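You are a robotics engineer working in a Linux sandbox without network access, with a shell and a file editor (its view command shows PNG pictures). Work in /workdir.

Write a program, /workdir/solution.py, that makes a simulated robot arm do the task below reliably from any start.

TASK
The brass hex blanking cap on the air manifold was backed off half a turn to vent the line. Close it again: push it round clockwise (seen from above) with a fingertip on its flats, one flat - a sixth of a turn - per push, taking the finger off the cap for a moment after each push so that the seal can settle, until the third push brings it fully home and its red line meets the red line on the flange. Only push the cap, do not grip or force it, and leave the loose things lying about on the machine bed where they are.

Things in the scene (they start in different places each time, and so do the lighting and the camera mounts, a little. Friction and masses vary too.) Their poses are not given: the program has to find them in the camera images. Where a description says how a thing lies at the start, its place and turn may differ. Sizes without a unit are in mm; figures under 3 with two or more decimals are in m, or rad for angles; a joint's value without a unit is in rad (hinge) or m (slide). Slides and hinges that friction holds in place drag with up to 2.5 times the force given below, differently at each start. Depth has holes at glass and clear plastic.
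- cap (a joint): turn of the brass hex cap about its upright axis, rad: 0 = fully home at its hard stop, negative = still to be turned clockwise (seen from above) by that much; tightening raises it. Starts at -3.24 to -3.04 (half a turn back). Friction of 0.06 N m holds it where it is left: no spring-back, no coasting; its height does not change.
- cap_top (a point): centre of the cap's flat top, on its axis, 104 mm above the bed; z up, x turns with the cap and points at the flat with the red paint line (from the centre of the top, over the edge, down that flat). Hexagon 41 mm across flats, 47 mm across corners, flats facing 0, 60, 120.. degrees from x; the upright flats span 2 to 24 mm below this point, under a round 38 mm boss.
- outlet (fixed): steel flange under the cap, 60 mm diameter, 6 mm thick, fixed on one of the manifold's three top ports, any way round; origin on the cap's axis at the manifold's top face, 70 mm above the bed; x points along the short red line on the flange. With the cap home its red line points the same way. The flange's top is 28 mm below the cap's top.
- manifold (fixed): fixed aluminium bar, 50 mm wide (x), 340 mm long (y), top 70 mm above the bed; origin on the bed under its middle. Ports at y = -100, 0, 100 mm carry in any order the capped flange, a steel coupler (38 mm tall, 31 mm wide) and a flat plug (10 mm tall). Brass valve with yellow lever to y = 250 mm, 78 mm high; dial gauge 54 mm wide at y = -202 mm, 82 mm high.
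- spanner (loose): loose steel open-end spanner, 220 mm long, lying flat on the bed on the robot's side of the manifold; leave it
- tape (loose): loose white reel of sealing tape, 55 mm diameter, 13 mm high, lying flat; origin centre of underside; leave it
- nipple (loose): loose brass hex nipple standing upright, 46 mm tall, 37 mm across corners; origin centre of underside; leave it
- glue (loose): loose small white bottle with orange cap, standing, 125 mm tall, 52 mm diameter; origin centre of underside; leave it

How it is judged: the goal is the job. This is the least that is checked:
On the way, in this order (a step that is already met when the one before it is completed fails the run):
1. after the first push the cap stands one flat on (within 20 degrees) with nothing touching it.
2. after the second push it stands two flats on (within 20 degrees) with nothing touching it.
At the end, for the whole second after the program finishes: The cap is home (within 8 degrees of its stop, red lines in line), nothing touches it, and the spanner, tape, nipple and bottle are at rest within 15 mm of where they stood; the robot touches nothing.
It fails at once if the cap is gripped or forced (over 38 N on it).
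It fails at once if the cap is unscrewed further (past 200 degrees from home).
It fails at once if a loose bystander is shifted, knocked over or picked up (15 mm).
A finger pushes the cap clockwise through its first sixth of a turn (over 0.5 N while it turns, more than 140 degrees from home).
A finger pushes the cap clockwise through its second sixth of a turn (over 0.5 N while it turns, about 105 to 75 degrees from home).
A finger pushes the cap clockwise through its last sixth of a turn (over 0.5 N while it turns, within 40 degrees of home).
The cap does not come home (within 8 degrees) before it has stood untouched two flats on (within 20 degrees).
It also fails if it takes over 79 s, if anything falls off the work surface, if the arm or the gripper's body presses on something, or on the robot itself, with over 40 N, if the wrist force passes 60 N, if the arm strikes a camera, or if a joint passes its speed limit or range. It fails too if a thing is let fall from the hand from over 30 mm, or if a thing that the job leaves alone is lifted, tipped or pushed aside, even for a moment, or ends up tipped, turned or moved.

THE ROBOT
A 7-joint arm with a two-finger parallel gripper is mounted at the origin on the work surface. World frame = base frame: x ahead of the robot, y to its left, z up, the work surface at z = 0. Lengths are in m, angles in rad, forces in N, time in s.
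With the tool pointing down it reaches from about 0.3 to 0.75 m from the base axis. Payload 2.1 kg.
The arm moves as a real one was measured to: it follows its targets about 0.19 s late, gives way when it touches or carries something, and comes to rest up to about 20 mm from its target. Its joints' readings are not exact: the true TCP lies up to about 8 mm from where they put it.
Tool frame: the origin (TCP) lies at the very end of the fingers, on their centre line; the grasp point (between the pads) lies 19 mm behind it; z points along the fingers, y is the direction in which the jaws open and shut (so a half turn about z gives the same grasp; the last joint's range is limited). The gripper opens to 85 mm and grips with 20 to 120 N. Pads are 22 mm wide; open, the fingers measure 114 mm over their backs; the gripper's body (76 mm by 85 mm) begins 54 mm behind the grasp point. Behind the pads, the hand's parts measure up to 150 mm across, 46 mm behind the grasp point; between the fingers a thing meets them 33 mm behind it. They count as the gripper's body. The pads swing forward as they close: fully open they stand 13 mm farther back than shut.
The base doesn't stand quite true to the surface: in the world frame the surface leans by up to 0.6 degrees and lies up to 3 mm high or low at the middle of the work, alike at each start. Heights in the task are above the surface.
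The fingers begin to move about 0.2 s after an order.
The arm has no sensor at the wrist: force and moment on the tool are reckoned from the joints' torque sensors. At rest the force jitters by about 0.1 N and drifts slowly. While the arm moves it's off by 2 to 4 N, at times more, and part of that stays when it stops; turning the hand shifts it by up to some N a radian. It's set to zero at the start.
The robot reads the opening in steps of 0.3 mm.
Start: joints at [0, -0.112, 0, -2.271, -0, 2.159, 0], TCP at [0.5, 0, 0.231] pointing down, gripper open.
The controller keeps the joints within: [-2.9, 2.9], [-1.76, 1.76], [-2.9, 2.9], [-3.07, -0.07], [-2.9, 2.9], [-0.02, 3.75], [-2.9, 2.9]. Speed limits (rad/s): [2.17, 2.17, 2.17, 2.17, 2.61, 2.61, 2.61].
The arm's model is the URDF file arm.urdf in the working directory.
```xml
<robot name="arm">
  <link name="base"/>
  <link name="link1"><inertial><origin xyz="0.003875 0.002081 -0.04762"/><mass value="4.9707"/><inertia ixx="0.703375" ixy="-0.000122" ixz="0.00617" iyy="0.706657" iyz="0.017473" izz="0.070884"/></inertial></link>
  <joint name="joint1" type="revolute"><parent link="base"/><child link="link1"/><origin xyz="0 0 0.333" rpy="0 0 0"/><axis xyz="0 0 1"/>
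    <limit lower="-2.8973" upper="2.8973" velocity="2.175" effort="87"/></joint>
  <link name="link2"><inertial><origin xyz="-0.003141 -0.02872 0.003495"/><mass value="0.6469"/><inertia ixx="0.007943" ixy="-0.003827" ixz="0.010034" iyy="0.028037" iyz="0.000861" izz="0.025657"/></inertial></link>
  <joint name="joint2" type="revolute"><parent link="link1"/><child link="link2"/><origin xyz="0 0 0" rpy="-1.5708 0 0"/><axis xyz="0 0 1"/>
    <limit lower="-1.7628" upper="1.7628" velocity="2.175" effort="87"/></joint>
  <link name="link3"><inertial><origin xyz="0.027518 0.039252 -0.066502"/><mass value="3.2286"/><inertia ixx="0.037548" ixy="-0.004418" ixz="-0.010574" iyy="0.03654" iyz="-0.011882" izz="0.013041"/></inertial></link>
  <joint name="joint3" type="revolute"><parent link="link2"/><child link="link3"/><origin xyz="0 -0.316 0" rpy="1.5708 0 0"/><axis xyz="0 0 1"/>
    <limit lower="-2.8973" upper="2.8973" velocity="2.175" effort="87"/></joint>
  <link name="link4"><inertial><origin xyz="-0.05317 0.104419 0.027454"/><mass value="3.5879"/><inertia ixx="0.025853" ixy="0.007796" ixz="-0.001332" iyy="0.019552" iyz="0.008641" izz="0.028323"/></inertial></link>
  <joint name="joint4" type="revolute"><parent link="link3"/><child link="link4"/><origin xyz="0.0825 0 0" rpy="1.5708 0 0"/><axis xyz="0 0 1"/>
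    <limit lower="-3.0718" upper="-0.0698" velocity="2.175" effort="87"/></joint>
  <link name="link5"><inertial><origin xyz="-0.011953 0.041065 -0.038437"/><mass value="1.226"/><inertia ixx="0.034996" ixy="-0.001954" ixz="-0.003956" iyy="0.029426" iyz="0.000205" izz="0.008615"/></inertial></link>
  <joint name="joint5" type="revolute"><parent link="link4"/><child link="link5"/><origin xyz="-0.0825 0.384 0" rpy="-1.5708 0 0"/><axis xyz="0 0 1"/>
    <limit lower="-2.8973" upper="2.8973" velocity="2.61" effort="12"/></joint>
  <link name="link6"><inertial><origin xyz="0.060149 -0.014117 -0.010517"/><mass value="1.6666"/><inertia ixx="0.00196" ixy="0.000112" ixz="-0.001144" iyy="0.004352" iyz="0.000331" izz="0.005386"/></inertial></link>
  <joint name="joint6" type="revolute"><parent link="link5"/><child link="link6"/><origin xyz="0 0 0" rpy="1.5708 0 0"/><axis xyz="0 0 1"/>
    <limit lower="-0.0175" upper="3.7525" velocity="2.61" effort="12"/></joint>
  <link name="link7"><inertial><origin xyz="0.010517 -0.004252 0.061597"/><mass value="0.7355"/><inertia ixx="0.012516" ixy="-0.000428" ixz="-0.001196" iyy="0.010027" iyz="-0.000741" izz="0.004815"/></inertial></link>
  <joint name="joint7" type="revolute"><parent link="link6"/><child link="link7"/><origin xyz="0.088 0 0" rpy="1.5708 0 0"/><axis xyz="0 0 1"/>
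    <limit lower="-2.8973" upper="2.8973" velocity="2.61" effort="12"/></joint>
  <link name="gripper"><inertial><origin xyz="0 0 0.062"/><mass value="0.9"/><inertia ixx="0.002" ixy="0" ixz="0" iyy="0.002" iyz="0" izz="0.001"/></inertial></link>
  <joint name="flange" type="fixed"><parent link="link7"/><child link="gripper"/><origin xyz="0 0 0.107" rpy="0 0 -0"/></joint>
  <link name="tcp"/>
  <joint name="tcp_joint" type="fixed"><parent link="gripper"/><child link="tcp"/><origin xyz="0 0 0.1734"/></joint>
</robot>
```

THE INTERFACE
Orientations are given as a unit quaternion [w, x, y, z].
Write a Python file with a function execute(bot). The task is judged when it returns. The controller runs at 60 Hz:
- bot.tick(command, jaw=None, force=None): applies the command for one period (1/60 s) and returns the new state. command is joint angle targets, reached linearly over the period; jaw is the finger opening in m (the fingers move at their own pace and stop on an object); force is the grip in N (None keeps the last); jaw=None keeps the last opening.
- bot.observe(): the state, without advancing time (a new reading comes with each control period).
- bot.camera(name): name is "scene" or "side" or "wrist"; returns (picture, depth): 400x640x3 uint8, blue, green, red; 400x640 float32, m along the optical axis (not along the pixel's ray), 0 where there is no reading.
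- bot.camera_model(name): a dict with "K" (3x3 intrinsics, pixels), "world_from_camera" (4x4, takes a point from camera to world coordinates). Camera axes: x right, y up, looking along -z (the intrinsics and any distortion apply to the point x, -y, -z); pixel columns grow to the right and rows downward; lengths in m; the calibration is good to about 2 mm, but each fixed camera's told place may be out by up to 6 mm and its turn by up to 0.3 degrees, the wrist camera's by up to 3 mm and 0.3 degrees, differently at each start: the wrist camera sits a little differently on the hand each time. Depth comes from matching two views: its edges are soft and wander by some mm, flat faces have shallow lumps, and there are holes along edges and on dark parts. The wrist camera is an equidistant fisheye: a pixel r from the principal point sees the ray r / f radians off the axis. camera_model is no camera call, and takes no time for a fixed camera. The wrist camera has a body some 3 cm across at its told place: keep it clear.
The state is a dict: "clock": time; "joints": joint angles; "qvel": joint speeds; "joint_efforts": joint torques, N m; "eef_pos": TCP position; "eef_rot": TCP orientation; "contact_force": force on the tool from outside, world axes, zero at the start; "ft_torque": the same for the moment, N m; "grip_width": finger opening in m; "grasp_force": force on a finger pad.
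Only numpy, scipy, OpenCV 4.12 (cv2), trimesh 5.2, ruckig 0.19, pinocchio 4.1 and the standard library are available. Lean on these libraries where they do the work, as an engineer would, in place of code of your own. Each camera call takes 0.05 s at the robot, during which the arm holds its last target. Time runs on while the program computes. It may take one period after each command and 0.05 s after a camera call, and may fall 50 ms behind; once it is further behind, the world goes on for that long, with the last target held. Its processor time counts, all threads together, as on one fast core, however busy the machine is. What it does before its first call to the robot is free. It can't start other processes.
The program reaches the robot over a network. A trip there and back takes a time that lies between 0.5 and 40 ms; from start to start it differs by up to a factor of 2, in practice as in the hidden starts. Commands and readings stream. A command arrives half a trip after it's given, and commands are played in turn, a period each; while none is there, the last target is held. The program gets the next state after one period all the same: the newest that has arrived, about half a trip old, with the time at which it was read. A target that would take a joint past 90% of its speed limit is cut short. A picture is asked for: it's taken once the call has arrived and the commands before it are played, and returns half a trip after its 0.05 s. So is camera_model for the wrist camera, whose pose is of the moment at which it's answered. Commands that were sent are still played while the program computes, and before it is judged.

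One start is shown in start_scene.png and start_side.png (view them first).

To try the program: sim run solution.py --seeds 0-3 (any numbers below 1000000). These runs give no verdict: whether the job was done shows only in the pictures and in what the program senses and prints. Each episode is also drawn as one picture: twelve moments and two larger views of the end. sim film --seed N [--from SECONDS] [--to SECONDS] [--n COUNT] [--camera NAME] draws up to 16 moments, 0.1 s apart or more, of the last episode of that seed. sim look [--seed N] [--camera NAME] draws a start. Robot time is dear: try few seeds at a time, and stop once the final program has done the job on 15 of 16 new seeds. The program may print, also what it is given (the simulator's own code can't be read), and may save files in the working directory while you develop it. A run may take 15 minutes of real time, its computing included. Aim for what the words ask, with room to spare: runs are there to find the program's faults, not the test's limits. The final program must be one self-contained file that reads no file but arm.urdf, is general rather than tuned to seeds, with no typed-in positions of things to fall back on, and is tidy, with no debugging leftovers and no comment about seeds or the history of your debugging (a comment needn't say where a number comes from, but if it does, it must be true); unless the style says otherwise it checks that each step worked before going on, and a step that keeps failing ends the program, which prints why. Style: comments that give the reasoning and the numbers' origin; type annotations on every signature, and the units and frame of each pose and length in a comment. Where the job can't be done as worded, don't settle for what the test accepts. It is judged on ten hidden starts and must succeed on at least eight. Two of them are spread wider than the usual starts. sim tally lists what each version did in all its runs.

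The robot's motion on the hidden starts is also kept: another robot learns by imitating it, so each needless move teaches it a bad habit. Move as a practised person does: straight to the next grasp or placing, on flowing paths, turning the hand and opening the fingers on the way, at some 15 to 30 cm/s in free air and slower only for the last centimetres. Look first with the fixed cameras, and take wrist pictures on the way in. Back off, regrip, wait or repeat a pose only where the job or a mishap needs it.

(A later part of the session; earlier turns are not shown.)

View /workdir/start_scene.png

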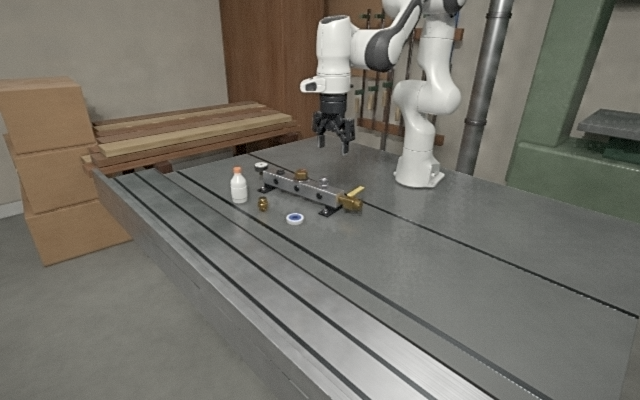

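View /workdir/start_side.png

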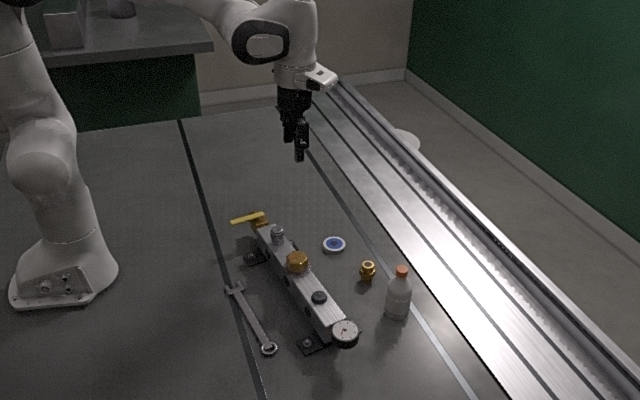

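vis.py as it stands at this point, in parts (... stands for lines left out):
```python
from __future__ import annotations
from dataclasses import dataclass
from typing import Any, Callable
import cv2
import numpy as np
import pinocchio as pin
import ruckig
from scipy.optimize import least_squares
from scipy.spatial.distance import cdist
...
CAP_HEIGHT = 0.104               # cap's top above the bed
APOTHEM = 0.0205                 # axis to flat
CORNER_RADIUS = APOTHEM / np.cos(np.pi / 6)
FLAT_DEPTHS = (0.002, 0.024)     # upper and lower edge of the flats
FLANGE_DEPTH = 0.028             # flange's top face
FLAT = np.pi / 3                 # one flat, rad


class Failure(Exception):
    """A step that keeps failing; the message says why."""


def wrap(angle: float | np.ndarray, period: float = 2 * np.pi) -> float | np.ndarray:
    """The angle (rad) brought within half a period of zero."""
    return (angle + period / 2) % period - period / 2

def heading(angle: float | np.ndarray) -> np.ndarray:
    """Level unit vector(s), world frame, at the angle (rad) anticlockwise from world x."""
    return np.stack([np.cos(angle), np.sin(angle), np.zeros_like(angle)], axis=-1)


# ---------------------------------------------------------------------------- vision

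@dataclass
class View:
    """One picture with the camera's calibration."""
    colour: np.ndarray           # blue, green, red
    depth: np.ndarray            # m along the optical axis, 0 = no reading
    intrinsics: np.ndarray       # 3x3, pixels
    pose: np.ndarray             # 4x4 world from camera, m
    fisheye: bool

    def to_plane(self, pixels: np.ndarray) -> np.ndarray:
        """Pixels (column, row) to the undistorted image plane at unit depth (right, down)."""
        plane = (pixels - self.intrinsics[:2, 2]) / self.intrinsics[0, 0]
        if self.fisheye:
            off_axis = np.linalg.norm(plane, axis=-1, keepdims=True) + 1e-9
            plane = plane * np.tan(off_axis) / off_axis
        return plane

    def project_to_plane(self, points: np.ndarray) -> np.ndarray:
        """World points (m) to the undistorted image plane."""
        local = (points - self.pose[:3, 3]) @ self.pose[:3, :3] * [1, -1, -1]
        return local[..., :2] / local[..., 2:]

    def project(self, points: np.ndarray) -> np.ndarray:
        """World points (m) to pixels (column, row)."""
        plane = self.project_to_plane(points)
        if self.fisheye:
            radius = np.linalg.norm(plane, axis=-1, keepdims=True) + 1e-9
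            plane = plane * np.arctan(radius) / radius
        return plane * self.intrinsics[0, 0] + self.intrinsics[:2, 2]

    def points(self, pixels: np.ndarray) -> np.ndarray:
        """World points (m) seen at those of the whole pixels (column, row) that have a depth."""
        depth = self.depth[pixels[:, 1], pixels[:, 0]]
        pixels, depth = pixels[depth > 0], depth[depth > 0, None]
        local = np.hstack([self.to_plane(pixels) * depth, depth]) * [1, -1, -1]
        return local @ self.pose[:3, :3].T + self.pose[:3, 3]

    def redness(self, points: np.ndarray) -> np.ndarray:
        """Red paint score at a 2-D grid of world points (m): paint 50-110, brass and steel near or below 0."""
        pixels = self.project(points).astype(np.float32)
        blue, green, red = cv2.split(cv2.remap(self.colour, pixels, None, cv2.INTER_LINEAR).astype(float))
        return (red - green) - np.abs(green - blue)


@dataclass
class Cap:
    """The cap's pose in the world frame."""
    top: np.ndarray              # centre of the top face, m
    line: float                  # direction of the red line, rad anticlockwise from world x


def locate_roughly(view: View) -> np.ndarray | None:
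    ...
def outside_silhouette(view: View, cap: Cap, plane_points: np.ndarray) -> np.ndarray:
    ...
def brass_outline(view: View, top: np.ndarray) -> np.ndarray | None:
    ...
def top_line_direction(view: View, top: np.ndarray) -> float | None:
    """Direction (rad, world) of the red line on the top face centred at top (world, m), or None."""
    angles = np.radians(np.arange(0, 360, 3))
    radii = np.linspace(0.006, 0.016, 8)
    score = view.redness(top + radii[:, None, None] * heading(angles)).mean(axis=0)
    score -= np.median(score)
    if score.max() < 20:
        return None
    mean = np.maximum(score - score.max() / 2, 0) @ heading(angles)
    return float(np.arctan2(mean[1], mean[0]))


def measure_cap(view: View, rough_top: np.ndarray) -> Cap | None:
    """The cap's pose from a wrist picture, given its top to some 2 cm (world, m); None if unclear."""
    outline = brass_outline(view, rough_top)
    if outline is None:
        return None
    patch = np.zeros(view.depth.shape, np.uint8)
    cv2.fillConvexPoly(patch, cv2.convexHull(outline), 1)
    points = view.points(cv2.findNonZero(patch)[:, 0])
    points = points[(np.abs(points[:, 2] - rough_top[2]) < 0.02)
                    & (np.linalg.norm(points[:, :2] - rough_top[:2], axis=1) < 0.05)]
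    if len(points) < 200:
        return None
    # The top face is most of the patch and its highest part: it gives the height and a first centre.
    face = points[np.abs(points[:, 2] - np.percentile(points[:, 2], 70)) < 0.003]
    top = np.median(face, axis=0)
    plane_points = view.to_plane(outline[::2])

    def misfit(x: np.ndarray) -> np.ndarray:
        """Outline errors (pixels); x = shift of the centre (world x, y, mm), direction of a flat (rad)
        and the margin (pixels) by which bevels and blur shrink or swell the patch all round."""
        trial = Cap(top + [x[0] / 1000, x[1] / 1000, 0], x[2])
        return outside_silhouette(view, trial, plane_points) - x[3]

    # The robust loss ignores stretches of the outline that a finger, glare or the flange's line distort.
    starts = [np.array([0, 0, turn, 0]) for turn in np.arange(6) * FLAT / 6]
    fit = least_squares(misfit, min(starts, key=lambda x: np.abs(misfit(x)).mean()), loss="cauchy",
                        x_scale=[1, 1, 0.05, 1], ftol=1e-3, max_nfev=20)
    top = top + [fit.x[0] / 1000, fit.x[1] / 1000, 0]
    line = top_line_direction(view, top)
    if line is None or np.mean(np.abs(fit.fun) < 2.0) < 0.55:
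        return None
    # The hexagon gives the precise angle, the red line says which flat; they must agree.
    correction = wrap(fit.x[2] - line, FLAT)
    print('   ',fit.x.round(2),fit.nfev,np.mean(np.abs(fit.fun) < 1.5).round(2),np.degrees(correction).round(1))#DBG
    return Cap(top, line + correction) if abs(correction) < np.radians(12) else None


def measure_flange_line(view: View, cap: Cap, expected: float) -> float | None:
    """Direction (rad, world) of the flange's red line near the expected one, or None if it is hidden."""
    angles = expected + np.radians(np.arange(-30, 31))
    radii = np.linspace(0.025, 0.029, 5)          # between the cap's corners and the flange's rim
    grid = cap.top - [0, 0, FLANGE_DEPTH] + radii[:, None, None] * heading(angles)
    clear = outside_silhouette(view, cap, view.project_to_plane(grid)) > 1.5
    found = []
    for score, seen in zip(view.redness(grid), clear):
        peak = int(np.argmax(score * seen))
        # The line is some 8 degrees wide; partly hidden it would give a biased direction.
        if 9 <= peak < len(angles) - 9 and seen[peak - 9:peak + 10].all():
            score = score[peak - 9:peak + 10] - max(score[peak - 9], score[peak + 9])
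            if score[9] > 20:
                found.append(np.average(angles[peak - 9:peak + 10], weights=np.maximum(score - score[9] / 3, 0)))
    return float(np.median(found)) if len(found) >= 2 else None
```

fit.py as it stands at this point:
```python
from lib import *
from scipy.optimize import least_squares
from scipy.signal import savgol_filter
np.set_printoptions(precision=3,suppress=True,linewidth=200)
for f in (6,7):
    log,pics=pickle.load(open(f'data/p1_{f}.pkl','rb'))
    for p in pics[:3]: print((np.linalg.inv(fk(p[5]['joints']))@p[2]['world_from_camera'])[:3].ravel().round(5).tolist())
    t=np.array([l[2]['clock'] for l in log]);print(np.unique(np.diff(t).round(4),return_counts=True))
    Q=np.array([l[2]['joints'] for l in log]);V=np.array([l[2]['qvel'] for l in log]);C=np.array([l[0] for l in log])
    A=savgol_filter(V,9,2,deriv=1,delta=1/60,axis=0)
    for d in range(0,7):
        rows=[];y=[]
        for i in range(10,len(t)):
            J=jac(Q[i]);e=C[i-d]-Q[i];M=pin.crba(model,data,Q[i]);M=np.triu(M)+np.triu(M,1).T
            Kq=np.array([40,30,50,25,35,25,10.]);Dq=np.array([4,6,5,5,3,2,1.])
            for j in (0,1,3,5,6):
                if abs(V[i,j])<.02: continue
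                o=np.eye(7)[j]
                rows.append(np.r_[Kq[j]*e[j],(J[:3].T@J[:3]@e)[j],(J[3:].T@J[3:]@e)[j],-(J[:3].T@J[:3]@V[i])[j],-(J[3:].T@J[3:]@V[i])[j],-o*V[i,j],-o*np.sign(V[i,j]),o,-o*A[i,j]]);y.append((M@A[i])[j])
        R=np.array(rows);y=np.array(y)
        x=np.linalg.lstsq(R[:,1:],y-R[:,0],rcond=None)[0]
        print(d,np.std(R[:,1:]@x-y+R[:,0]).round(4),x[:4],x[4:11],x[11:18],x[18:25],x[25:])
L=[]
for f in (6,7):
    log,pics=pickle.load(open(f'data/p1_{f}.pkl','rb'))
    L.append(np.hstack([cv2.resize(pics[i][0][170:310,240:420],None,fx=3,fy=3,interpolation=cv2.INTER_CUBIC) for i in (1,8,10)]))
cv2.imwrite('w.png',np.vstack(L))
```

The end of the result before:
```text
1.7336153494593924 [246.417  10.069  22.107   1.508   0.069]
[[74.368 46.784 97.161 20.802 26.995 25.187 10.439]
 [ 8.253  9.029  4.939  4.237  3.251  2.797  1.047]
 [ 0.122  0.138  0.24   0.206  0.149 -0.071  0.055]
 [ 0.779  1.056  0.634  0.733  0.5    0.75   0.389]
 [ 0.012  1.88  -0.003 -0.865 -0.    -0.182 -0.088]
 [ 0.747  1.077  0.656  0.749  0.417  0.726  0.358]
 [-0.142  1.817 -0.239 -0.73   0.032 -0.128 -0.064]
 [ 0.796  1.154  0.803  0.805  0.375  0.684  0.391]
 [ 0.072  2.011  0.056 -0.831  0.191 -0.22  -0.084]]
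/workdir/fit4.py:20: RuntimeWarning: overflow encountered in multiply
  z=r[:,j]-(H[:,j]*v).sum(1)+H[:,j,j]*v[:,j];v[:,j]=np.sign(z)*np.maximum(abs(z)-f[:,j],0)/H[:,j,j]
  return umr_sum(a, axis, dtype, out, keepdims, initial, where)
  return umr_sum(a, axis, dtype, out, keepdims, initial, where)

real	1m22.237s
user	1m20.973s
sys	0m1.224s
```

```bash
cd /workdir; cat > solution.py <<'E'
"""Close the manifold's brass hex cap with three pushes of one fingertip.

The half-open hand comes down round the cap and lays one finger pad on one flat; the other finger
stays well clear, so nothing is gripped. The pad pushes lightly while the hand carries it a sixth
of a turn round the cap's axis. Lying flat on the flat, it makes the cap turn as far as the hand
does. After each push the finger comes off, and a wrist picture checks the cap's angle.

Units are m, rad, N and s. The world frame is the robot's base frame, z up. Directions in the level
plane are anticlockwise from world x, so tightening the cap lowers them. The hand always points
down, and its yaw is the direction of the tool's x axis.
"""
from __future__ import annotations

from collections import deque
from collections.abc import Iterator
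from dataclasses import dataclass
from typing import Any

import cv2
import numpy as np
import pinocchio as pin
import ruckig
from scipy.optimize import least_squares
from scipy.spatial import cKDTree

cv2.setNumThreads(1)             # all threads' time counts against the robot's clock

# From the task description. Depths are measured down from the cap's top.
PERIOD = 1 / 60                  # s, control period
CAMERA_TIME = 0.05               # s, from a picture being taken to the end of the call
START_JOINTS = np.array([0, -0.112, 0, -2.271, 0, 2.159, 0])    # rad
CAP_HEIGHT = 0.104               # m, cap's top above the bed
APOTHEM = 0.0205                 # m, axis to flat
CORNER_RADIUS = APOTHEM / np.cos(np.pi / 6)    # m, axis to corner
FLAT_DEPTHS = (0.002, 0.024)     # m, upper and lower edge of the flats
FLANGE_DEPTH = 0.028             # m, flange's top face
FLAT = np.pi / 3                 # rad, one flat

# The pushing posture.
OPENING = 0.072                  # m; centred, the pads clear the corners by 12 mm, and while pushing
                                 # the idle finger clears a coupler on the next port by about as much
CENTRED_GAP = OPENING / 2 - APOTHEM    # m, pad to flat with the hand centred on the cap
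REST_GAP = 0.009                 # m, pad to flat between pushes
TIP_SETBACK = 0.008              # m, fingertips behind the TCP at this opening (13 mm when fully open)
TIP_DEPTH = 0.016                # m, fingertips below the cap's top: on the flats, 12 mm above the flange
HOVER = 0.060                    # m above the pushing height; the tips then pass over the 125 mm bottle
PAD_LEAD = 0.002                 # m, pad's centre ahead of the flat's, towards the corner with leverage

# The cap drags with 0.06 to 0.15 N m. 4 N along the flat supplies 0.08 N m, and 10 N into it adds or
# takes up to 0.1 N m as the pressure shifts across the 22 mm pad, so the pad stays flat on it
# over the whole range. Together they are 11 N, against the 38 N allowed.
PRESS_FORCE = 10.0               # N, into the flat
DRAG_FORCE = 4.0                 # N, along the flat, clockwise
TOUCH_FORCE = 0.8                # N on the pad that counts as touching
ABORT_FORCE = 24.0               # N on the pad at which a push is broken off
SETTLE_TIME = 0.4                # s of standing clear; with backing off and coming in, about 1 s untouched
STEP_TOLERANCE = np.radians(12)  # rad, for the first two pushes (20 degrees allowed)
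HOME_TOLERANCE = np.radians(5)   # rad, between the red lines (8 degrees allowed)
ATTEMPTS = 3


class Failure(Exception):
    """A step that keeps failing; the message says why."""


def wrap(angle: float, period: float = 2 * np.pi) -> float:
    """The angle (rad) brought within half a period (rad) of zero."""
    return (angle + period / 2) % period - period / 2


def heading(angle: float | np.ndarray) -> np.ndarray:
    """Level unit vector(s), world frame, in the given direction(s) (rad)."""
    return np.stack([np.cos(angle), np.sin(angle), np.zeros_like(angle)], axis=-1)


# ---------------------------------------------------------------------------------------- vision

@dataclass
class View:
    """One picture with its camera's calibration."""
    colour: np.ndarray           # blue, green, red
    depth: np.ndarray            # m along the optical axis, 0 = no reading
    intrinsics: np.ndarray       # 3x3, pixels
    pose: np.ndarray             # 4x4 world from camera, m
    fisheye: bool

    def to_plane(self, pixels: np.ndarray) -> np.ndarray:
        """Pixels (column, row) to the undistorted image plane at unit depth (right, down)."""
        plane = (pixels - self.intrinsics[:2, 2]) / self.intrinsics[0, 0]
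        if self.fisheye:
            off_axis = np.linalg.norm(plane, axis=-1, keepdims=True) + 1e-9
            plane = plane * np.tan(off_axis) / off_axis
        return plane

    def project_to_plane(self, points: np.ndarray) -> np.ndarray:
        """World points (m) to the undistorted image plane."""
        local = (points - self.pose[:3, 3]) @ self.pose[:3, :3] * [1, -1, -1]
        return local[..., :2] / local[..., 2:]

    def project(self, points: np.ndarray) -> np.ndarray:
        """World points (m) to pixels (column, row)."""
        plane = self.project_to_plane(points)
        if self.fisheye:
            radius = np.linalg.norm(plane, axis=-1, keepdims=True) + 1e-9
            plane = plane * np.arctan(radius) / radius
        return plane * self.intrinsics[0, 0] + self.intrinsics[:2, 2]

    def points(self, mask: np.ndarray) -> np.ndarray:
        """World points (m) seen at those pixels of the mask that have a depth."""
        rows, columns = np.nonzero((mask > 0) & (self.depth > 0))
        depth = self.depth[rows, columns, None]
        local = np.hstack([self.to_plane(np.column_stack([columns, rows])) * depth, depth]) * [1, -1, -1]
        return local @ self.pose[:3, :3].T + self.pose[:3, 3]

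    def redness(self, points: np.ndarray) -> np.ndarray:
        """Red paint score at a 2-D grid of world points (m); brass and steel score near or below 0."""
        pixels = self.project(points).astype(np.float32)
        blue, green, red = cv2.split(cv2.remap(self.colour, pixels, None, cv2.INTER_LINEAR).astype(float))
        return (red - green) - np.abs(green - blue)


@dataclass
class Cap:
    """The cap's pose in the world frame."""
    top: np.ndarray              # m, centre of the top face
    line: float                  # rad, direction of the red line


def locate_roughly(views: list[View]) -> np.ndarray | None:
    """Centre of the cap's top (world, m, good to some 15 mm) from the fixed cameras, or None."""
    # OpenCV hues of 13-35 keep brass (seen at 16-20) and drop the bottle's orange cap (9-11).
    points = np.vstack([view.points(cv2.inRange(cv2.cvtColor(view.colour, cv2.COLOR_BGR2HSV),
                                                (13, 60, 40), (35, 255, 255))) for view in views])
    # Of the brass things in reach only the cap rises above the valve's 78 mm.
    in_reach = (points[:, 0] > 0.2) & (np.linalg.norm(points[:, :2], axis=1) < 0.85)
    points = points[in_reach & (points[:, 2] > 0.082) & (points[:, 2] < 0.118), :2]
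    if len(points) == 0:
        return None
    # Take the fullest cap-sized cluster that stands alone, not a piece of something larger.
    tree = cKDTree(points)
    within, around = (tree.query_ball_point(points, radius, return_length=True) for radius in (0.035, 0.07))
    cluster = points[tree.query_ball_point(points[np.argmax(2 * within - around)], 0.035)]
    return np.append(cluster.mean(axis=0), CAP_HEIGHT) if len(cluster) >= 30 else None


def silhouette(view: View, cap: Cap) -> np.ndarray:
    """Corners of the outline of the cap's hexagonal body in the undistorted image plane, in order."""
    ring = cap.top + CORNER_RADIUS * heading(cap.line + FLAT * (np.arange(6) + 0.5))
    corners = view.project_to_plane(np.vstack([ring - [0, 0, depth] for depth in FLAT_DEPTHS]))
    return corners[cv2.convexHull(corners.astype(np.float32), returnPoints=False).ravel()]


def outside_silhouette(view: View, cap: Cap, plane_points: np.ndarray) -> np.ndarray:
    """How far (about pixels) points of the image plane lie outside the cap's outline."""
    hull = silhouette(view, cap)
    edges = np.roll(hull, -1, axis=0) - hull
    normals = edges[:, ::-1] * [1, -1] / np.linalg.norm(edges, axis=1, keepdims=True)
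    return (plane_points @ normals.T - (normals * hull).sum(axis=1)).max(axis=-1) * view.intrinsics[0, 0]


def brass_outline(view: View, top: np.ndarray) -> np.ndarray | None:
    """Outline pixels (column, row) of the brass patch that lies nearest to the point top (world, m)."""
    centre = view.project(top)
    left, upper = np.clip(centre.astype(int) - 100, 0, np.array(view.depth.shape[::-1]) - 200).tolist()
    blue, _, red = cv2.split(view.colour[upper:upper + 200, left:left + 200].astype(np.float32))
    # Most of the window is grey, which gives the tint of the light. Against that, brass and red
    # paint have much more red than blue. Glare clips the red channel, hence the threshold's ceiling.
    lit = (blue > 40) & (red < 240)
    tint = np.median(red[lit] / blue[lit]) if lit.any() else 1.0
    warm = red - np.minimum(tint * blue, 255) > np.clip(0.1 * (red + blue), 12, 24)
    contours, _ = cv2.findContours(warm.astype(np.uint8), cv2.RETR_EXTERNAL, cv2.CHAIN_APPROX_NONE,
                                   offset=(left, upper))
    large = [c for c in contours if cv2.contourArea(cv2.convexHull(c)) > 600]
    if not large:
        return None
    return max(large, key=lambda c: cv2.pointPolygonTest(cv2.convexHull(c), tuple(centre), True))[:, 0]


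def top_line_direction(view: View, top: np.ndarray) -> float | None:
    """Direction (rad, world) of the red line on the top face centred at top (world, m), or None."""
    angles = np.radians(np.arange(0, 360, 3))
    radii = np.linspace(0.006, 0.016, 8)          # m, inside the 38 mm boss
    score = view.redness(top + radii[:, None, None] * heading(angles)).mean(axis=0)
    score -= np.median(score)
    if score.max() < 20:
        return None
    mean = np.maximum(score - score.max() / 2, 0) @ heading(angles)
    return float(np.arctan2(mean[1], mean[0]))


def measure_cap(view: View, rough_top: np.ndarray) -> Cap | None:
    """The cap's pose from a wrist picture, given its top to some 2 cm (world, m); None if unclear."""
    outline = brass_outline(view, rough_top)
    if outline is None:
        return None
    points = view.points(cv2.fillConvexPoly(np.zeros(view.depth.shape, np.uint8), cv2.convexHull(outline), 1))
    points = points[(np.abs(points[:, 2] - rough_top[2]) < 0.02)
                    & (np.linalg.norm(points[:, :2] - rough_top[:2], axis=1) < 0.05)]
    if len(points) < 200:
        return None
    # The top face is most of the patch and its highest part: it gives the height and a first centre.
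    first_top = np.median(points[np.abs(points[:, 2] - np.percentile(points[:, 2], 70)) < 0.003], axis=0)
    plane_points = view.to_plane(outline)

    def trial(x: np.ndarray) -> Cap:
        """The pose for x = shift of the centre along world x and y (mm), direction of a flat (rad)."""
        return Cap(first_top + [x[0] / 1000, x[1] / 1000, 0], x[2])

    def misfit(x: np.ndarray) -> np.ndarray:
        """Outline errors (pixels); x[3] is the margin by which bevels and blur swell the patch."""
        return outside_silhouette(view, trial(x), plane_points) - x[3]

    # The robust loss ignores stretches of the outline that a finger, glare or the flange's line
    # distort. Two starts half a flat apart keep it from settling with corners for flats.
    fit = min((least_squares(misfit, [0, 0, turn, 0], loss="cauchy", x_scale=[1, 1, 0.1, 1],
                             ftol=1e-3, max_nfev=15) for turn in (0, FLAT / 2)), key=lambda f: f.cost)
    cap = trial(fit.x)
    perimeter = cv2.arcLength(silhouette(view, cap).astype(np.float32), True) * view.intrinsics[0, 0]
    line = top_line_direction(view, cap.top)
    if line is None or np.sum(np.abs(fit.fun) < 2) < 0.4 * perimeter or abs(fit.x[3]) > 3:
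        return None
    # The hexagon gives the precise angle, the red line says which flat; the two must agree.
    correction = wrap(cap.line - line, FLAT)
    return Cap(cap.top, line + correction) if abs(correction) < np.radians(12) else None


def measure_flange_line(view: View, cap: Cap, expected: float) -> float | None:
    """Direction (rad, world) of the flange's red line near the expected one, or None if it is hidden."""
    angles = expected + np.radians(np.arange(-25, 26))
    radii = np.linspace(0.025, 0.0295, 7)         # m, between the cap's corners and the flange's rim
    grid = cap.top - [0, 0, FLANGE_DEPTH] + radii[:, None, None] * heading(angles)
    clear = outside_silhouette(view, cap, view.project_to_plane(grid)) > 1
    found = []
    for score, seen in zip(view.redness(grid), clear):
        # A partly hidden line would give a biased direction: 8 degrees to each side must be in view.
        peak = int(np.argmax(score * seen))
        span = slice(peak - 8, peak + 9)
        if 8 <= peak < len(angles) - 8 and seen[span].all():
            contrast = score[span] - score[span][[0, -1]].max()
            if contrast[8] > 20:
                found.append(np.average(angles[span], weights=np.maximum(contrast - contrast[8] / 3, 0)))
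    return float(np.median(found)) if len(found) >= 2 else None


# ---------------------------------------------------------------------------------------- arm

class Arm:
    """Makes the soft, lagging arm follow a path with the hand pointing down, and exert a force.

    The arm acts as a damped spring between its target and its joints. So the torque that a motion
    or a force needs is turned into an offset of the target, and feedback trims what is left.
    """

    # Rounded from a fit to recorded joint motions of this arm, in free air and pushing the cap.
    JOINT_STIFFNESS = np.array([74, 47, 97, 21, 27, 25, 10.4])            # N m/rad
    JOINT_DAMPING = np.array([8.3, 9.0, 4.9, 4.2, 3.3, 2.8, 1.05])        # N m s/rad
    TOOL_STIFFNESS = np.repeat([246.0, 10.0], 3)                          # N/m, N m/rad
    TOOL_DAMPING = np.repeat([22.0, 1.5], 3)                              # N s/m, N m s/rad
    FRICTION = np.array([0.78, 1.1, 0.7, 0.76, 0.43, 0.72, 0.38])         # N m
    SAG = np.array([0, 1.9, 0, -0.8, 0, -0.18, -0.08])                    # N m of uncompensated load

    DELAY = 4                    # periods from a command to the reading that first shows it
    FEEDBACK = 0.8               # extra target offset per unit of error; moderate because of the delay
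    TRIM_RATE = 1.5              # 1/s, integral action
    SOLVED = [0, 1, 3, 4, 5, 6]  # joint 3 stays at zero, which keeps the elbow up

    def __init__(self, bot: Any) -> None:
        self.model = pin.buildModelFromUrdf("arm.urdf")
        self.data = self.model.createData()
        self.tcp = self.model.getFrameId("tcp")
        self.bot = bot
        self.state = bot.observe()
        self.joints = self.state["joints"].copy()           # rad, the path's current point
        self.speed = np.zeros(7)                            # rad/s, likewise
        self.trim = np.zeros(7)                             # rad, integral action
        self.history = deque([self.joints] * self.DELAY, maxlen=self.DELAY)
        # The spring already holds the start's sag, so the target sets out from where it was left.
        self.handover = START_JOINTS - self.joints + np.linalg.solve(self.spring()[0], self.SAG)
        camera = bot.camera_model("wrist")
        self.wrist_intrinsics = camera["K"]
        self.tool_from_camera = np.linalg.inv(self.tool_pose(self.joints)) @ camera["world_from_camera"]

    def tool_pose(self, joints: np.ndarray) -> np.ndarray:
        """4x4 world from tool (m) at the joint angles (rad)."""
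        pin.framesForwardKinematics(self.model, self.data, joints)
        return self.data.oMf[self.tcp].homogeneous

    def jacobian(self, joints: np.ndarray) -> np.ndarray:
        """6x7 Jacobian of the TCP in world axes at the joint angles (rad)."""
        return pin.computeFrameJacobian(self.model, self.data, joints, self.tcp, pin.LOCAL_WORLD_ALIGNED)

    def spring(self) -> tuple[np.ndarray, np.ndarray]:
        """Joint-space stiffness (N m/rad) and damping (N m s/rad) at the path's current point."""
        jacobian = self.jacobian(self.joints)
        return (np.diag(self.JOINT_STIFFNESS) + jacobian.T * self.TOOL_STIFFNESS @ jacobian,
                np.diag(self.JOINT_DAMPING) + jacobian.T * self.TOOL_DAMPING @ jacobian)

    def joint_motion(self, joints: np.ndarray, tool_motion: np.ndarray) -> np.ndarray:
        """Joint motion (rad) for a small shift and turn of the tool (world axes; m, rad), or their rates."""
        motion = np.zeros(7)
        motion[self.SOLVED] = np.linalg.solve(self.jacobian(joints)[:, self.SOLVED], tool_motion)
        return motion

    def inverse(self, position: np.ndarray, yaw: float, joints: np.ndarray) -> np.ndarray:
        """Joint angles (rad), near the given ones, for the TCP at position (world, m) and yaw (rad)."""
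        rotation = np.column_stack([heading(yaw), heading(yaw - np.pi / 2), [0, 0, -1]])
        for _ in range(2):
            pose = self.tool_pose(joints)
            error = np.concatenate([position - pose[:3, 3], pin.log3(rotation @ pose[:3, :3].T)])
            joints = joints + self.joint_motion(joints, error)
        return joints

    def step(self, position: np.ndarray, yaw: float, twist: np.ndarray, force: np.ndarray) -> None:
        """One period at TCP position (world, m) and yaw (rad), moving with twist (world axes; m/s,
        rad/s) and pushing on the surroundings with force (world axes, N)."""
        self.joints = self.inverse(position, yaw, self.joints)
        speed = self.joint_motion(self.joints, twist)
        acceleration, self.speed = (speed - self.speed) / PERIOD, speed
        error = self.history[0] - self.state["joints"]
        self.history.append(self.joints)
        # The clip keeps the passing errors of fast moves from winding up the trim.
        self.trim += self.TRIM_RATE * PERIOD * np.clip(error, -0.004, 0.004)
        self.handover *= 0.9
        stiffness, damping = self.spring()
        torque = (pin.crba(self.model, self.data, self.joints) @ acceleration + damping @ speed - self.SAG
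                  + 0.8 * self.FRICTION * np.tanh(speed / 0.03 + error / 0.008)
                  + self.jacobian(self.joints)[:3].T @ force)
        target = (self.joints + np.linalg.solve(stiffness, torque)
                  + self.FEEDBACK * error + self.trim + self.handover)
        # The grip setting only makes the half-open fingers stiff; they never close on anything.
        self.state = self.bot.tick(target, OPENING, 60)

    def pad_force(self) -> float:
        """Force (N) on the one pad that touches: the reading is the mean over both pads."""
        return 2 * self.state["grasp_force"]

    def fixed_view(self, name: str) -> View:
        """A picture from the named fixed camera."""
        camera = self.bot.camera_model(name)
        return View(*self.bot.camera(name), camera["K"], camera["world_from_camera"], fisheye=False)

    def wrist_view(self) -> View:
        """A wrist picture, posed by the joint readings on either side of it, so the arm may be moving."""
        before = self.state
        colour, depth = self.bot.camera("wrist")
        after = self.state = self.bot.observe()
        motion = CubicHermiteSpline([before["clock"], after["clock"]], [before["joints"], after["joints"]],
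                                    [before["qvel"], after["qvel"]])
        pose = self.tool_pose(motion(max(after["clock"] - CAMERA_TIME, before["clock"])))
        return View(colour, depth, self.wrist_intrinsics, pose @ self.tool_from_camera, fisheye=True)


# ---------------------------------------------------------------------------------------- hand path

# The hand's path is planned about the cap, in six coordinates: the point (world x, y, z; m) that the
# hand takes as the centre of the cap's top, its yaw (rad), the gap (m) between the pushing pad and
# the flat, and the share (0 to 1) of the pushing force. Changing the yaw alone then carries the pad
# round the cap's axis. The pushing pad is the one on the tool's -y side, to the left of the yaw.
CENTRE, YAW, GAP, LOAD = slice(0, 3), 3, 4, 5


class Hand:
    """Jerk-limited moves of the hand about the cap; a new goal blends into the move under way."""

    def __init__(self, arm: Arm) -> None:
        self.arm = arm
        self.planner = ruckig.Ruckig(6, PERIOD)
        self.plan = ruckig.InputParameter(6)
        self.output = ruckig.OutputParameter(6)
        self.point = np.array([0, 0, 0, 0, CENTRED_GAP, 0])
        self.point[CENTRE] = arm.state["eef_pos"] - self.tcp_position()
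        self.goal = self.point.copy()
        self.plan.current_position = self.point
        self.plan.max_acceleration = [0.6, 0.6, 0.6, 4.0, 0.3, 40]
        self.plan.max_jerk = [4.0, 4.0, 4.0, 25.0, 3.0, 400]
        self.shift = np.zeros(3)         # m, world: how far touch has corrected the planned centre
        self.press_trim = 0.0            # N, integral action on the pad's force

    def tcp_position(self) -> np.ndarray:
        """TCP position (world, m) at the path's current point."""
        yaw = self.point[YAW]
        return (self.point[CENTRE] + (self.point[GAP] - CENTRED_GAP) * heading(yaw + np.pi / 2)
                + PAD_LEAD * heading(yaw) - [0, 0, TIP_DEPTH + TIP_SETBACK])

    def glide(self, *, centre: np.ndarray | None = None, yaw: float | None = None, gap: float | None = None,
              load: float | None = None, gap_speed: float = 0.06, together: bool = False,
              blend: float = 0.0) -> Iterator[None]:
        """Head for a goal (world m, rad, m, share; None keeps the last), yielding after each period.

        gap_speed is in m/s. With together the coordinates arrive at once, else each as soon as it can.
        It ends blend seconds before arrival, for the next move to take over.
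        """
        for index, value in ((CENTRE, centre), (YAW, yaw), (GAP, gap), (LOAD, load)):
            if value is not None:
                self.goal[index] = value
        self.plan.target_position = self.goal
        self.plan.max_velocity = [0.22, 0.22, 0.16, 1.3, gap_speed, 5]
        self.plan.synchronization = ruckig.Synchronization.Phase if together else ruckig.Synchronization.No
        while True:
            self.step()
            yield
            if self.output.time >= self.output.trajectory.duration - blend:
                return

    def move(self, **goal: Any) -> None:
        """Glide (same arguments) with nothing to watch for."""
        for _ in self.glide(**goal):
            pass

    def wait(self, duration: float) -> None:
        """Keep to the last goal for the duration (s)."""
        for _ in range(round(duration / PERIOD)):
            self.step()

    def step(self) -> None:
        """Advance the path and the arm by one period."""
        last_position, last_yaw = self.tcp_position(), self.point[YAW]
        self.planner.update(self.plan, self.output)
        self.output.pass_to_input(self.plan)
        self.point = np.array(self.output.new_position)
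        position, yaw, load = self.tcp_position(), self.point[YAW], self.point[LOAD]
        twist = np.concatenate([position - last_position, [0, 0, yaw - last_yaw]]) / PERIOD
        along, outward = heading(yaw), heading(yaw + np.pi / 2)
        if load > 0.01:
            self.follow_flat(outward, load)
        force = load * (DRAG_FORCE * along - (PRESS_FORCE + self.press_trim) * outward)
        self.arm.step(position + self.shift, yaw, twist, force)

    def follow_flat(self, outward: np.ndarray, load: float) -> None:
        """Across the flat (outward: its world normal) let the cap set the position, and hold the force."""
        # This absorbs the few mm by which the wrist camera's mount misplaces the cap's axis.
        error = self.arm.state["eef_pos"] - self.arm.tool_pose(self.arm.history[0])[:3, 3]
        if self.arm.pad_force() > TOUCH_FORCE:
            self.shift += 8 * PERIOD * (error @ outward) * outward
        if load > 0.95:
            self.press_trim = np.clip(self.press_trim + 2 * PERIOD * (PRESS_FORCE - self.arm.pad_force()), -4, 4)


# ---------------------------------------------------------------------------------------- the job

class Job:
    """Finding the cap, the three pushes and their checks."""

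    def __init__(self, bot: Any) -> None:
        self.arm = Arm(bot)
        self.hand = Hand(self.arm)
        self.cap: Cap | None = None              # its line is counted on continuously, not wrapped
        self.start_line = 0.0                    # rad, world: the cap's line before the first push
        self.flange_lines: list[float] = []      # rad, world: sightings of the flange's line
        self.yaw_from_line = 0.0                 # rad: yaw that faces the pushed flat, less the cap's line

    def run(self) -> None:
        """Do the job, or raise Failure."""
        self.approach()
        self.descend()
        for flats_left in (2, 1):
            self.advance(flats_left)
        self.push_home()

    def home(self) -> float:
        """Direction (rad, world) of the cap's line at home: the flange's line, or half a turn on."""
        return float(np.median(self.flange_lines)) if self.flange_lines else self.start_line - np.pi

    def look(self, rough_top: np.ndarray) -> None:
        """Measure the cap near rough_top (world, m), and the flange's line if it is in view."""
        for attempt in range(ATTEMPTS):
            if attempt:
                # Another angle moves glare and the fingers; centred, the hand is free to turn.
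                self.hand.move(yaw=self.hand.goal[YAW] + np.radians(15), gap=CENTRED_GAP)
            view = self.arm.wrist_view()
            cap = measure_cap(view, rough_top)
            if cap is not None:
                break
        else:
            raise Failure("the wrist camera cannot make out the cap")
        if self.cap is None:
            self.start_line = cap.line
        else:
            cap.line = self.cap.line + wrap(cap.line - self.cap.line)
        self.cap = cap
        flange_line = measure_flange_line(view, cap, self.start_line - np.pi)
        if flange_line is not None:
            self.flange_lines.append(flange_line)

    def approach(self) -> None:
        """Find the cap, fly towards it, measure it on the way in and choose the flat to push."""
        for _ in range(ATTEMPTS):
            rough_top = locate_roughly([self.arm.fixed_view(name) for name in ("side", "scene")])
            if rough_top is not None:
                break
        else:
            raise Failure("the fixed cameras do not show the cap")
        # Winding the wrist 40 to 100 degrees back leaves the last joint room for the half turn.
        wound_back = np.arctan2(rough_top[1], rough_top[0]) + np.radians(70)
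        self.hand.move(centre=rough_top + [0, 0, HOVER], yaw=wound_back, together=True, blend=0.3)
        self.look(rough_top)
        self.yaw_from_line = wound_back + wrap(self.cap.line - np.pi / 2 - wound_back, FLAT) - self.cap.line

    def descend(self) -> None:
        """Lower the fingers to either side of the cap; rise and look again if they land on something."""
        for _ in range(ATTEMPTS):
            free = self.arm.state["contact_force"][2]
            for _ in self.hand.glide(centre=self.cap.top, yaw=self.cap.line + self.yaw_from_line,
                                     gap=CENTRED_GAP, blend=0.15):
                if self.arm.state["contact_force"][2] - free > 9:     # N; motion alone gives 2 to 4
                    break
            else:
                return
            self.hand.move(centre=self.cap.top + [0, 0, HOVER])
            self.look(self.cap.top)
        raise Failure("the fingers keep landing on something beside the cap")

    def touch(self) -> bool:
        """Bring the pad square onto the flat; False if it finds nothing there."""
        yaw = self.cap.line + self.yaw_from_line
        if abs(yaw - self.hand.goal[YAW]) > np.radians(10):
            self.hand.move(centre=self.cap.top, yaw=yaw, blend=0.2)
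        # The flat is known to some 4 mm, so aim well past it and stop by feel.
        for _ in self.hand.glide(centre=self.cap.top, yaw=yaw, gap=-0.008, gap_speed=0.025):
            if self.arm.pad_force() > TOUCH_FORCE:
                return True
        return False

    def push(self, aim: float, rest_gap: float) -> None:
        """One push, to bring the cap's line to aim (rad, world); come off to rest_gap (m) and look."""
        hand = self.hand
        if self.touch():
            touch_gap = hand.point[GAP]
            hand.move(gap=touch_gap, load=1.0, blend=0.1)
            for _ in hand.glide(yaw=aim + self.yaw_from_line):
                if self.arm.pad_force() > ABORT_FORCE:
                    hand.goal[YAW] = hand.point[YAW]
                    break
            hand.move(load=0.0, blend=0.12)
            rest_gap += touch_gap
        hand.move(gap=rest_gap)
        hand.wait(SETTLE_TIME / 2)
        if self.arm.pad_force() > TOUCH_FORCE:
            raise Failure("the finger does not come off the cap")
        self.look(self.cap.top)
        hand.rebase()

    def advance(self, flats_left: int) -> None:
        """Push the cap on until it stands flats_left flats from home, and let the seal settle."""
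        for _ in range(ATTEMPTS):
            self.push(self.home() + flats_left * FLAT, REST_GAP)
            short = self.cap.line - self.home() - flats_left * FLAT
            print(f"cap stands {np.degrees(self.cap.line - self.home()):.0f} degrees from home")
            if short < -np.radians(20):
                raise Failure("the cap ran past its flat")
            if short < STEP_TOLERANCE:
                self.hand.wait(SETTLE_TIME / 2)
                return
        raise Failure("the cap does not turn on by a flat")

    def push_home(self) -> None:
        """Push the cap against its stop and check that the red lines meet."""
        for _ in range(ATTEMPTS):
            # Aim past home so that the stop ends the turn; the soft arm takes up the rest with a few N.
            # Without a sighting of the flange's line, home is 6 degrees less certain.
            before = self.cap.line
            self.push(self.home() - np.radians(7 if self.flange_lines else 13), CENTRED_GAP)
            short = self.cap.line - self.home()
            print(f"cap stands {np.degrees(short):.0f} degrees from home")
            if self.flange_lines and abs(short) < HOME_TOLERANCE:
                return
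            # With the line still unseen, a push that moves the cap no further has found the stop.
            if not self.flange_lines and abs(short) < np.radians(9) and before - self.cap.line < np.radians(3):
                return
        raise Failure("the cap does not come home")

    def withdraw(self) -> None:
        """Lift the hand straight up, clear of the cap."""
        if self.cap is not None:
            self.hand.move(centre=self.cap.top + [0, 0, HOVER], gap=CENTRED_GAP, load=0.0)
            self.hand.wait(0.1)


def execute(bot: Any) -> None:
    """Close the cap and leave the hand above it; print why if that cannot be done."""
    job = Job(bot)
    try:
        job.run()
        print("done: the cap is home")
    except Failure as failure:
        print(f"stopped: {failure}")
    job.withdraw()
E
python - <<'E'
s=open('/workdir/solution.py').read()
s=s.replace("from scipy.optimize","from scipy.interpolate import CubicHermiteSpline\nfrom scipy.optimize")
s=s.replace('''    def follow_flat(self''','''    def rebase(self) -> None:
        """Fold the correction by touch into the path's own coordinates; the hand does not move."""
        self.point[CENTRE] += self.shift
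        self.goal[CENTRE] += self.shift
        self.shift = np.zeros(3)
        self.plan.current_position = self.point
        self.plan.target_position = self.goal

    def follow_flat(self''')
open('/workdir/solution.py','w').write(s)
E
cat > off.py <<'E'
import numpy as np, pinocchio as pin, solution as S, lib, itertools
from collections import deque
np.set_printoptions(precision=1,suppress=True,linewidth=200)
P=np.load('par.npy')
print(np.allclose(pin.crba(lib.model,lib.data,S.START_JOINTS),pin.crba(lib.model,lib.data,S.START_JOINTS).T))
class Bot:
    def __init__(s,d,fs,ks):
        s.q=np.array([0,-.103,0,-2.270,0,2.159,0.]);s.v=np.zeros(7);s.buf=deque([S.START_JOINTS]*d);s.t=0;s.fs=fs;s.ks=ks;s.log=[]
    def observe(s): return dict(clock=s.t,joints=s.q.copy(),qvel=s.v.copy(),eef_pos=lib.fk(s.q)[:3,3],grasp_force=0,contact_force=np.zeros(3))
    def camera_model(s,n): return dict(K=np.eye(3),world_from_camera=np.eye(4))
    def tick(s,c,j=None,f=None):
        o=s.observe();s.buf.append(c);cc=s.buf.popleft();dt=1/60;J=lib.jac(s.q);A1=J[:3].T@J[:3];A2=J[3:].T@J[3:]
        K=(P[0]*A1+P[1]*A2+np.diag(P[5:12]))*s.ks;D=P[2]*A1+P[3]*A2+np.diag(P[12:19]);M=pin.crba(lib.model,lib.data,s.q)+np.diag(abs(P[19:26]))
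        H=M/dt+D+K*dt/2;r=M@s.v/dt+K@(cc-s.q)+P[33:40];f=P[26:33]*s.fs;v=s.v
        for it in range(8):
            for j in range(7):
                z=r[j]-H[j]@v+H[j,j]*v[j];v[j]=np.sign(z)*max(abs(z)-f[j],0)/H[j,j]
        s.q=s.q+v*dt;s.t+=dt;s.log.append((lib.fk(s.q)[:3,3],lib.fk(c)[:3,3]));return o
def run(d,fs,ks,c,show=False):
    b=Bot(d,fs,ks);a=S.Arm(b);h=S.Hand(a);ref=[];st=a.step
    a.step=lambda p,*k:(ref.append(p),st(p,*k))
    c=np.array(c);h.move(centre=c+[0,0,.06],yaw=1.2,together=True,blend=.3);n1=len(ref)
    h.move(centre=c+[.008,-.008,.004],yaw=1.6,blend=.15);n2=len(ref);h.move(gap=0,gap_speed=.025);n3=len(ref);h.wait(.3);h.move(gap=.009);h.wait(1.5)
    X=np.array([l[0] for l in b.log]);C=np.array([l[1] for l in b.log]);R=np.array(ref);E=(X[d+1:]-R[:-d-1])*1000
    if show:
        for i in range(0,len(E),6):print(i,R[i]*1000,E[i],(C[i]-R[i])*1000)
    n=lambda e:np.linalg.norm(e,axis=-1)
    return np.array([n(E[:n1]).max(),n(E[n1:n2]).max(),n(E[n2:n3]).max(),n(E[n3-5]),n(E[-60:]).max(),n(np.diff(X[-60:],axis=0)).sum()*1000])
run(2,1,1,[.6,.1,.104],True)
for fb,tr in itertools.product((.4,.8,1.3),(1.5,3)):
    S.Arm.FEEDBACK=fb;S.Arm.TRIM_RATE=tr
    r=np.array([run(d,fs,ks,c) for d,fs,ks,c in[(2,1,1,[.6,.1,.104]),(4,.7,1.2,[.7,.15,.104]),(1,1.3,.85,[.45,-.15,.104]),(3,1,1,[.55,0,.104]),(4,.8,1.3,[.5,-.1,.104])]])
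    print(fb,tr,r.mean(0),r.max(0))
E
OMP_NUM_THREADS=1 python off.py
```

```text
True
0 [499.4   0.  227.4] [-0. -0.  0.] [0.5 0.1 4.2]
6 [500.    0.6 226.9] [ 0.5 -0.2  0.2] [ 5.9  4.3 -2.9]
12 [503.    3.6 224.3] [ 0.6  0.3 -0.5] [13.7 10.1 -7.8]
18 [509.3   9.9 218.9] [-0.1  1.5 -1.5] [ 19.2  14.  -11.7]
24 [518.8  19.4 210.8] [ 0.1  2.4 -1.8] [ 23.3  14.8 -11.8]
30 [529.7  30.4 201.4] [ 0.9  2.5 -1.5] [23.3 13.1 -9.3]
36 [540.8  41.5 191.9] [ 1.6  2.1 -1.5] [22.9 13.2 -9.7]
42 [551.7  52.5 182.5] [ 1.9  1.8 -1.7] [22.6 13.7 -9.8]
48 [562.7  63.6 173. ] [ 1.8  1.8 -1.9] [22.5 14.  -9.7]
54 [573.6  74.6 163.6] [ 1.6  2.  -2. ] [22.7 14.1 -9.7]
60 [584.2  85.3 154.3] [ 1.4  1.9 -1.6] [20.9 11.4 -5.4]
66 [592.9  94.  146.8] [ 1.1  1.2 -0.8] [15.5  6.3  1.6]
72 [599.   98.8 141.5] [ 1.2  0.  -0.5] [14.9 -2.9 -3.7]
78 [604.7  98.3 135. ] [ 0.9 -0.4 -1.1] [ 12.4  -5.6 -13. ]
84 [608.1  95.4 124. ] [ 0.1  0.1 -1.9] [  1.2  -1.9 -18.1]
90 [608.4  94.  109.8] [ 0.2  0.9 -2.2] [  2.3   2.  -15.6]
96 [608.2  94.   96.3] [ 0.   0.8 -2.1] [ 3.3 -0.3 -6.1]
102 [608.   94.   87.5] [-0.1  0.7 -1.4] [ 4.  -0.5  4.5]
108 [608.   94.   84.3] [-0.1  0.7 -0.2] [ 3.3 -1.1  9. ]
114 [608.7  94.   84. ] [-0.3  0.7  0.3] [ 8.2 -1.2  4.5]
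120 [611.1  94.1  84. ] [-0.2  0.7  0.5] [ 7.7 -1.1  5. ]
126 [613.6  94.2  84. ] [0.  0.6 0.3] [ 7.6 -1.1  4.9]
132 [616.1  94.2  84. ] [ 0.1  0.5 -0.1] [ 7.4 -1.1  4.9]
138 [618.6  94.3  84. ] [ 0.2  0.5 -0.3] [ 7.4 -1.1  5.2]
144 [621.1  94.4  84. ] [ 0.3  0.6 -0.4] [ 7.4 -1.3  5.4]
150 [623.1  94.4  84. ] [ 0.2  0.6 -0.2] [ 3.7 -1.2  7.1]
156 [623.4  94.5  84. ] [ 0.1  0.6 -0. ] [ 1.2 -1.9  7.5]
162 [623.4  94.5  84. ] [ 0.1  0.6 -0. ] [ 1.3 -2.   7.4]
168 [623.4  94.5  84. ] [ 0.1  0.6 -0. ] [ 1.3 -2.1  7.4]
174 [623.4  94.5  84. ] [ 0.1  0.6 -0. ] [ 1.3 -2.2  7.4]
180 [622.9  94.4  84. ] [ 0.4  0.6 -0.2] [-5.8 -2.5  9.6]
186 [620.1  94.4  84. ] [ 0.2  0.2 -0.5] [-8.7 -2.4  9.6]
192 [616.4  94.2  84. ] [-0.2 -0.3 -0.6] [-5.8 -2.2  8.7]
198 [614.5  94.2  84. ] [-0.1 -0.6 -0.4] [-0.8 -1.7  7.6]
204 [614.4  94.2  84. ] [-0.1 -0.6 -0.3] [ 0.5 -1.   7.4]
210 [614.4  94.2  84. ] [-0.1 -0.6 -0.3] [ 0.5 -0.9  7.3]
216 [614.4  94.2  84. ] [-0.1 -0.6 -0.3] [ 0.4 -0.8  7.4]
222 [614.4  94.2  84. ] [-0.1 -0.6 -0.3] [ 0.4 -0.8  7.4]
228 [614.4  94.2  84. ] [-0.1 -0.6 -0.3] [ 0.4 -0.7  7.4]
234 [614.4  94.2  84. ] [-0.1 -0.6 -0.3] [ 0.4 -0.6  7.5]
240 [614.4  94.2  84. ] [-0.1 -0.6 -0.3] [ 0.3 -0.5  7.5]
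246 [614.4  94.2  84. ] [-0.1 -0.6 -0.3] [ 0.3 -0.4  7.5]
252 [614.4  94.2  84. ] [-0.1 -0.6 -0.3] [ 0.3 -0.4  7.6]
258 [614.4  94.2  84. ] [-0.1 -0.6 -0.3] [ 0.3 -0.3  7.6]
264 [614.4  94.2  84. ] [-0.1 -0.6 -0.3] [ 0.2 -0.2  7.6]
270 [614.4  94.2  84. ] [-0.  -0.6 -0.3] [ 0.1 -0.1  7.7]
276 [614.4  94.2  84. ] [ 0.  -0.5 -0.3] [ 0.1 -0.1  7.7]
282 [614.4  94.2  84. ] [ 0.  -0.5 -0.2] [0.  0.  7.7]
288 [614.4  94.2  84. ] [ 0.1 -0.5 -0.2] [-0.1  0.1  7.8]
0.4 1.5 [6.3 5.9 3.2 1.6 1.4 0.6] [14.2 11.   4.4  3.5  3.9  0.8]
0.4 3 [6.6 5.9 3.4 1.5 1.5 1. ] [14.5 11.4  5.   2.9  5.1  3. ]
0.8 1.5 [6.4 6.  3.2 1.9 1.3 0.5] [14.7 10.8  4.8  3.2  3.4  1. ]
0.8 3 [6.6 6.1 3.4 2.  1.5 1. ] [14.9 11.1  5.2  3.6  3.6  2.1]
1.3 1.5 [6.6 6.2 3.4 1.7 1.5 2.2] [15.5 10.3  5.7  2.7  2.7  8.4]
1.3 3 [6.8 6.3 3.7 2.1 2.1 6.1] [15.6 10.5  6.8  4.   3.4 17.4]
```

```bash
cd /workdir; python - <<'E'
s=open('/workdir/solution.py').read()
def rep(a,b):
    global s
    assert s.count(a)==1,a
    s=s.replace(a,b)
rep("        self.shift = np.zeros(3)         # m, world: how far touch has corrected the planned centre\n","")
rep("self.arm.step(position + self.shift, yaw","self.arm.step(position, yaw")
a=s.index("    def rebase(");b=s.index("    def follow_flat")
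s=s[:a]+'''    def recentre(self, distance: float) -> None:
        """Shift the centre (world) by the distance (m) towards the pushing pad, and the path with it."""
        offset = distance * heading(self.point[YAW] + np.pi / 2)
        self.point[CENTRE] += offset
        self.goal[CENTRE] += offset
        self.plan.current_position = self.point
        self.plan.target_position = self.goal

    def note_touch(self) -> None:
        """The pad is on the flat, so the gap is really zero and the centre was off by the difference."""
        gap, self.point[GAP], self.goal[GAP] = self.point[GAP], 0.0, 0.0
        self.recentre(gap)

'''+s[b:]
rep("self.shift += 8 * PERIOD * (error @ outward) * outward","self.recentre(8 * PERIOD * (error @ outward))")
rep("self.hand.move(centre=self.cap.top, yaw=yaw, blend=0.2)","self.hand.move(yaw=yaw, blend=0.2)")
rep("""glide(centre=self.cap.top, yaw=yaw, gap=-0.008, gap_speed=0.025):
            if self.arm.pad_force() > TOUCH_FORCE:
""","""glide(yaw=yaw, gap=-0.008, gap_speed=0.03):
            if self.arm.pad_force() > TOUCH_FORCE:
                self.hand.note_touch()
""")
rep("""        if self.touch():
            touch_gap = hand.point[GAP]
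            hand.move(gap=touch_gap, load=1.0, blend=0.1)""","""        touched = self.touch()
        if touched:
            hand.move(load=1.0, blend=0.1)""")
rep("            rest_gap += touch_gap\n","")
rep("        hand.rebase()\n","        if not touched:\n            hand.move(centre=self.cap.top)\n")
open('/workdir/solution.py','w').write(s)
E
cat > dbg_tail.py <<'E'

import pickle as _p
_ex=execute
def execute(bot):
    log=[];pics=[]
    st=Hand.step
    def step(self):
        st(self);a=self.arm;log.append((self.point.copy(),a.state,a.tool_pose(a.history[0]).copy(),a.tool_pose(a.state['joints']).copy(),self.press_trim,tg[0]))
    Hand.step=step
    tg=[None];tk=bot.tick
    class B:
        def tick(s,c,*k): tg[0]=c;return tk(c,*k)
        def __getattr__(s,n): return getattr(bot,n)
    mc=measure_cap
    def m(v,r):
        c=mc(v,r);pics.append((v.colour,v.depth,v.intrinsics,v.pose,r.copy(),len(log)));return c
    globals()['measure_cap']=m
    try:_ex(B())
    finally:
        k=f"{int(pics[0][4][0]*1000)}_{int(pics[0][4][1]*1000)}";print('log',k);_p.dump((log,pics),open(f'data/r_{k}.pkl','wb'))
E
cat > mk.sh <<'E'
cat solution.py dbg_tail.py > dbg.py
E
cat > show.py <<'E'
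import sys,pickle,numpy as np,pinocchio as pin
from solution import *
np.set_printoptions(precision=1,suppress=True,linewidth=200)
log,pics=pickle.load(open(f'data/r_{sys.argv[1]}.pkl','rb'))
for i in range(0,len(log),int(sys.argv[2]) if len(sys.argv)>2 else 6):
    p,s,R,T,pt,c=log[i];y=np.arctan2(T[1,0],T[0,0]);B=np.array([heading(y),heading(y+np.pi/2),[0,0,1]])
    print(round(s['clock'],2),p[:3]*1000,'yaw %.1f gap %.1f load %.2f'%(np.degrees(p[3]),p[4]*1000,p[5]),'err',B@(T-R)[:3,3]*1000,np.degrees(B@pin.log3(T[:3,:3]@R[:3,:3].T)),'F',B@s['contact_force'],'N %.1f trim %.1f'%(2*s['grasp_force'],pt))
E
sh mk.sh; sim run dbg.py --seeds 0-1
```

```text
seed 0: ran (14.52 s)
  peaks (forces smoothed over 0.04 s; joint_speed as a share of its limit): {'wrist_N': 17.29, 'joint_speed': 0.54}
  printed:
    cap stands 119 degrees from home
    cap stands 57 degrees from home
    cap stands -0 degrees from home
    done: the cap is home
    log 680_150
seed 1: ran (14.43 s, 0.15 s of it while the program computed)
  peaks (forces smoothed over 0.04 s; joint_speed as a share of its limit): {'wrist_N': 18.05, 'joint_speed': 0.54}
  printed:
    cap stands 120 degrees from home
    cap stands 59 degrees from home
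    cap stands -0 degrees from home
    done: the cap is home
    log 543_-6
seed 0 drawn, picture: /workdir/pics/film_11_0.png
seed 1 drawn, picture: /workdir/pics/film_11_1.png
2 run
```

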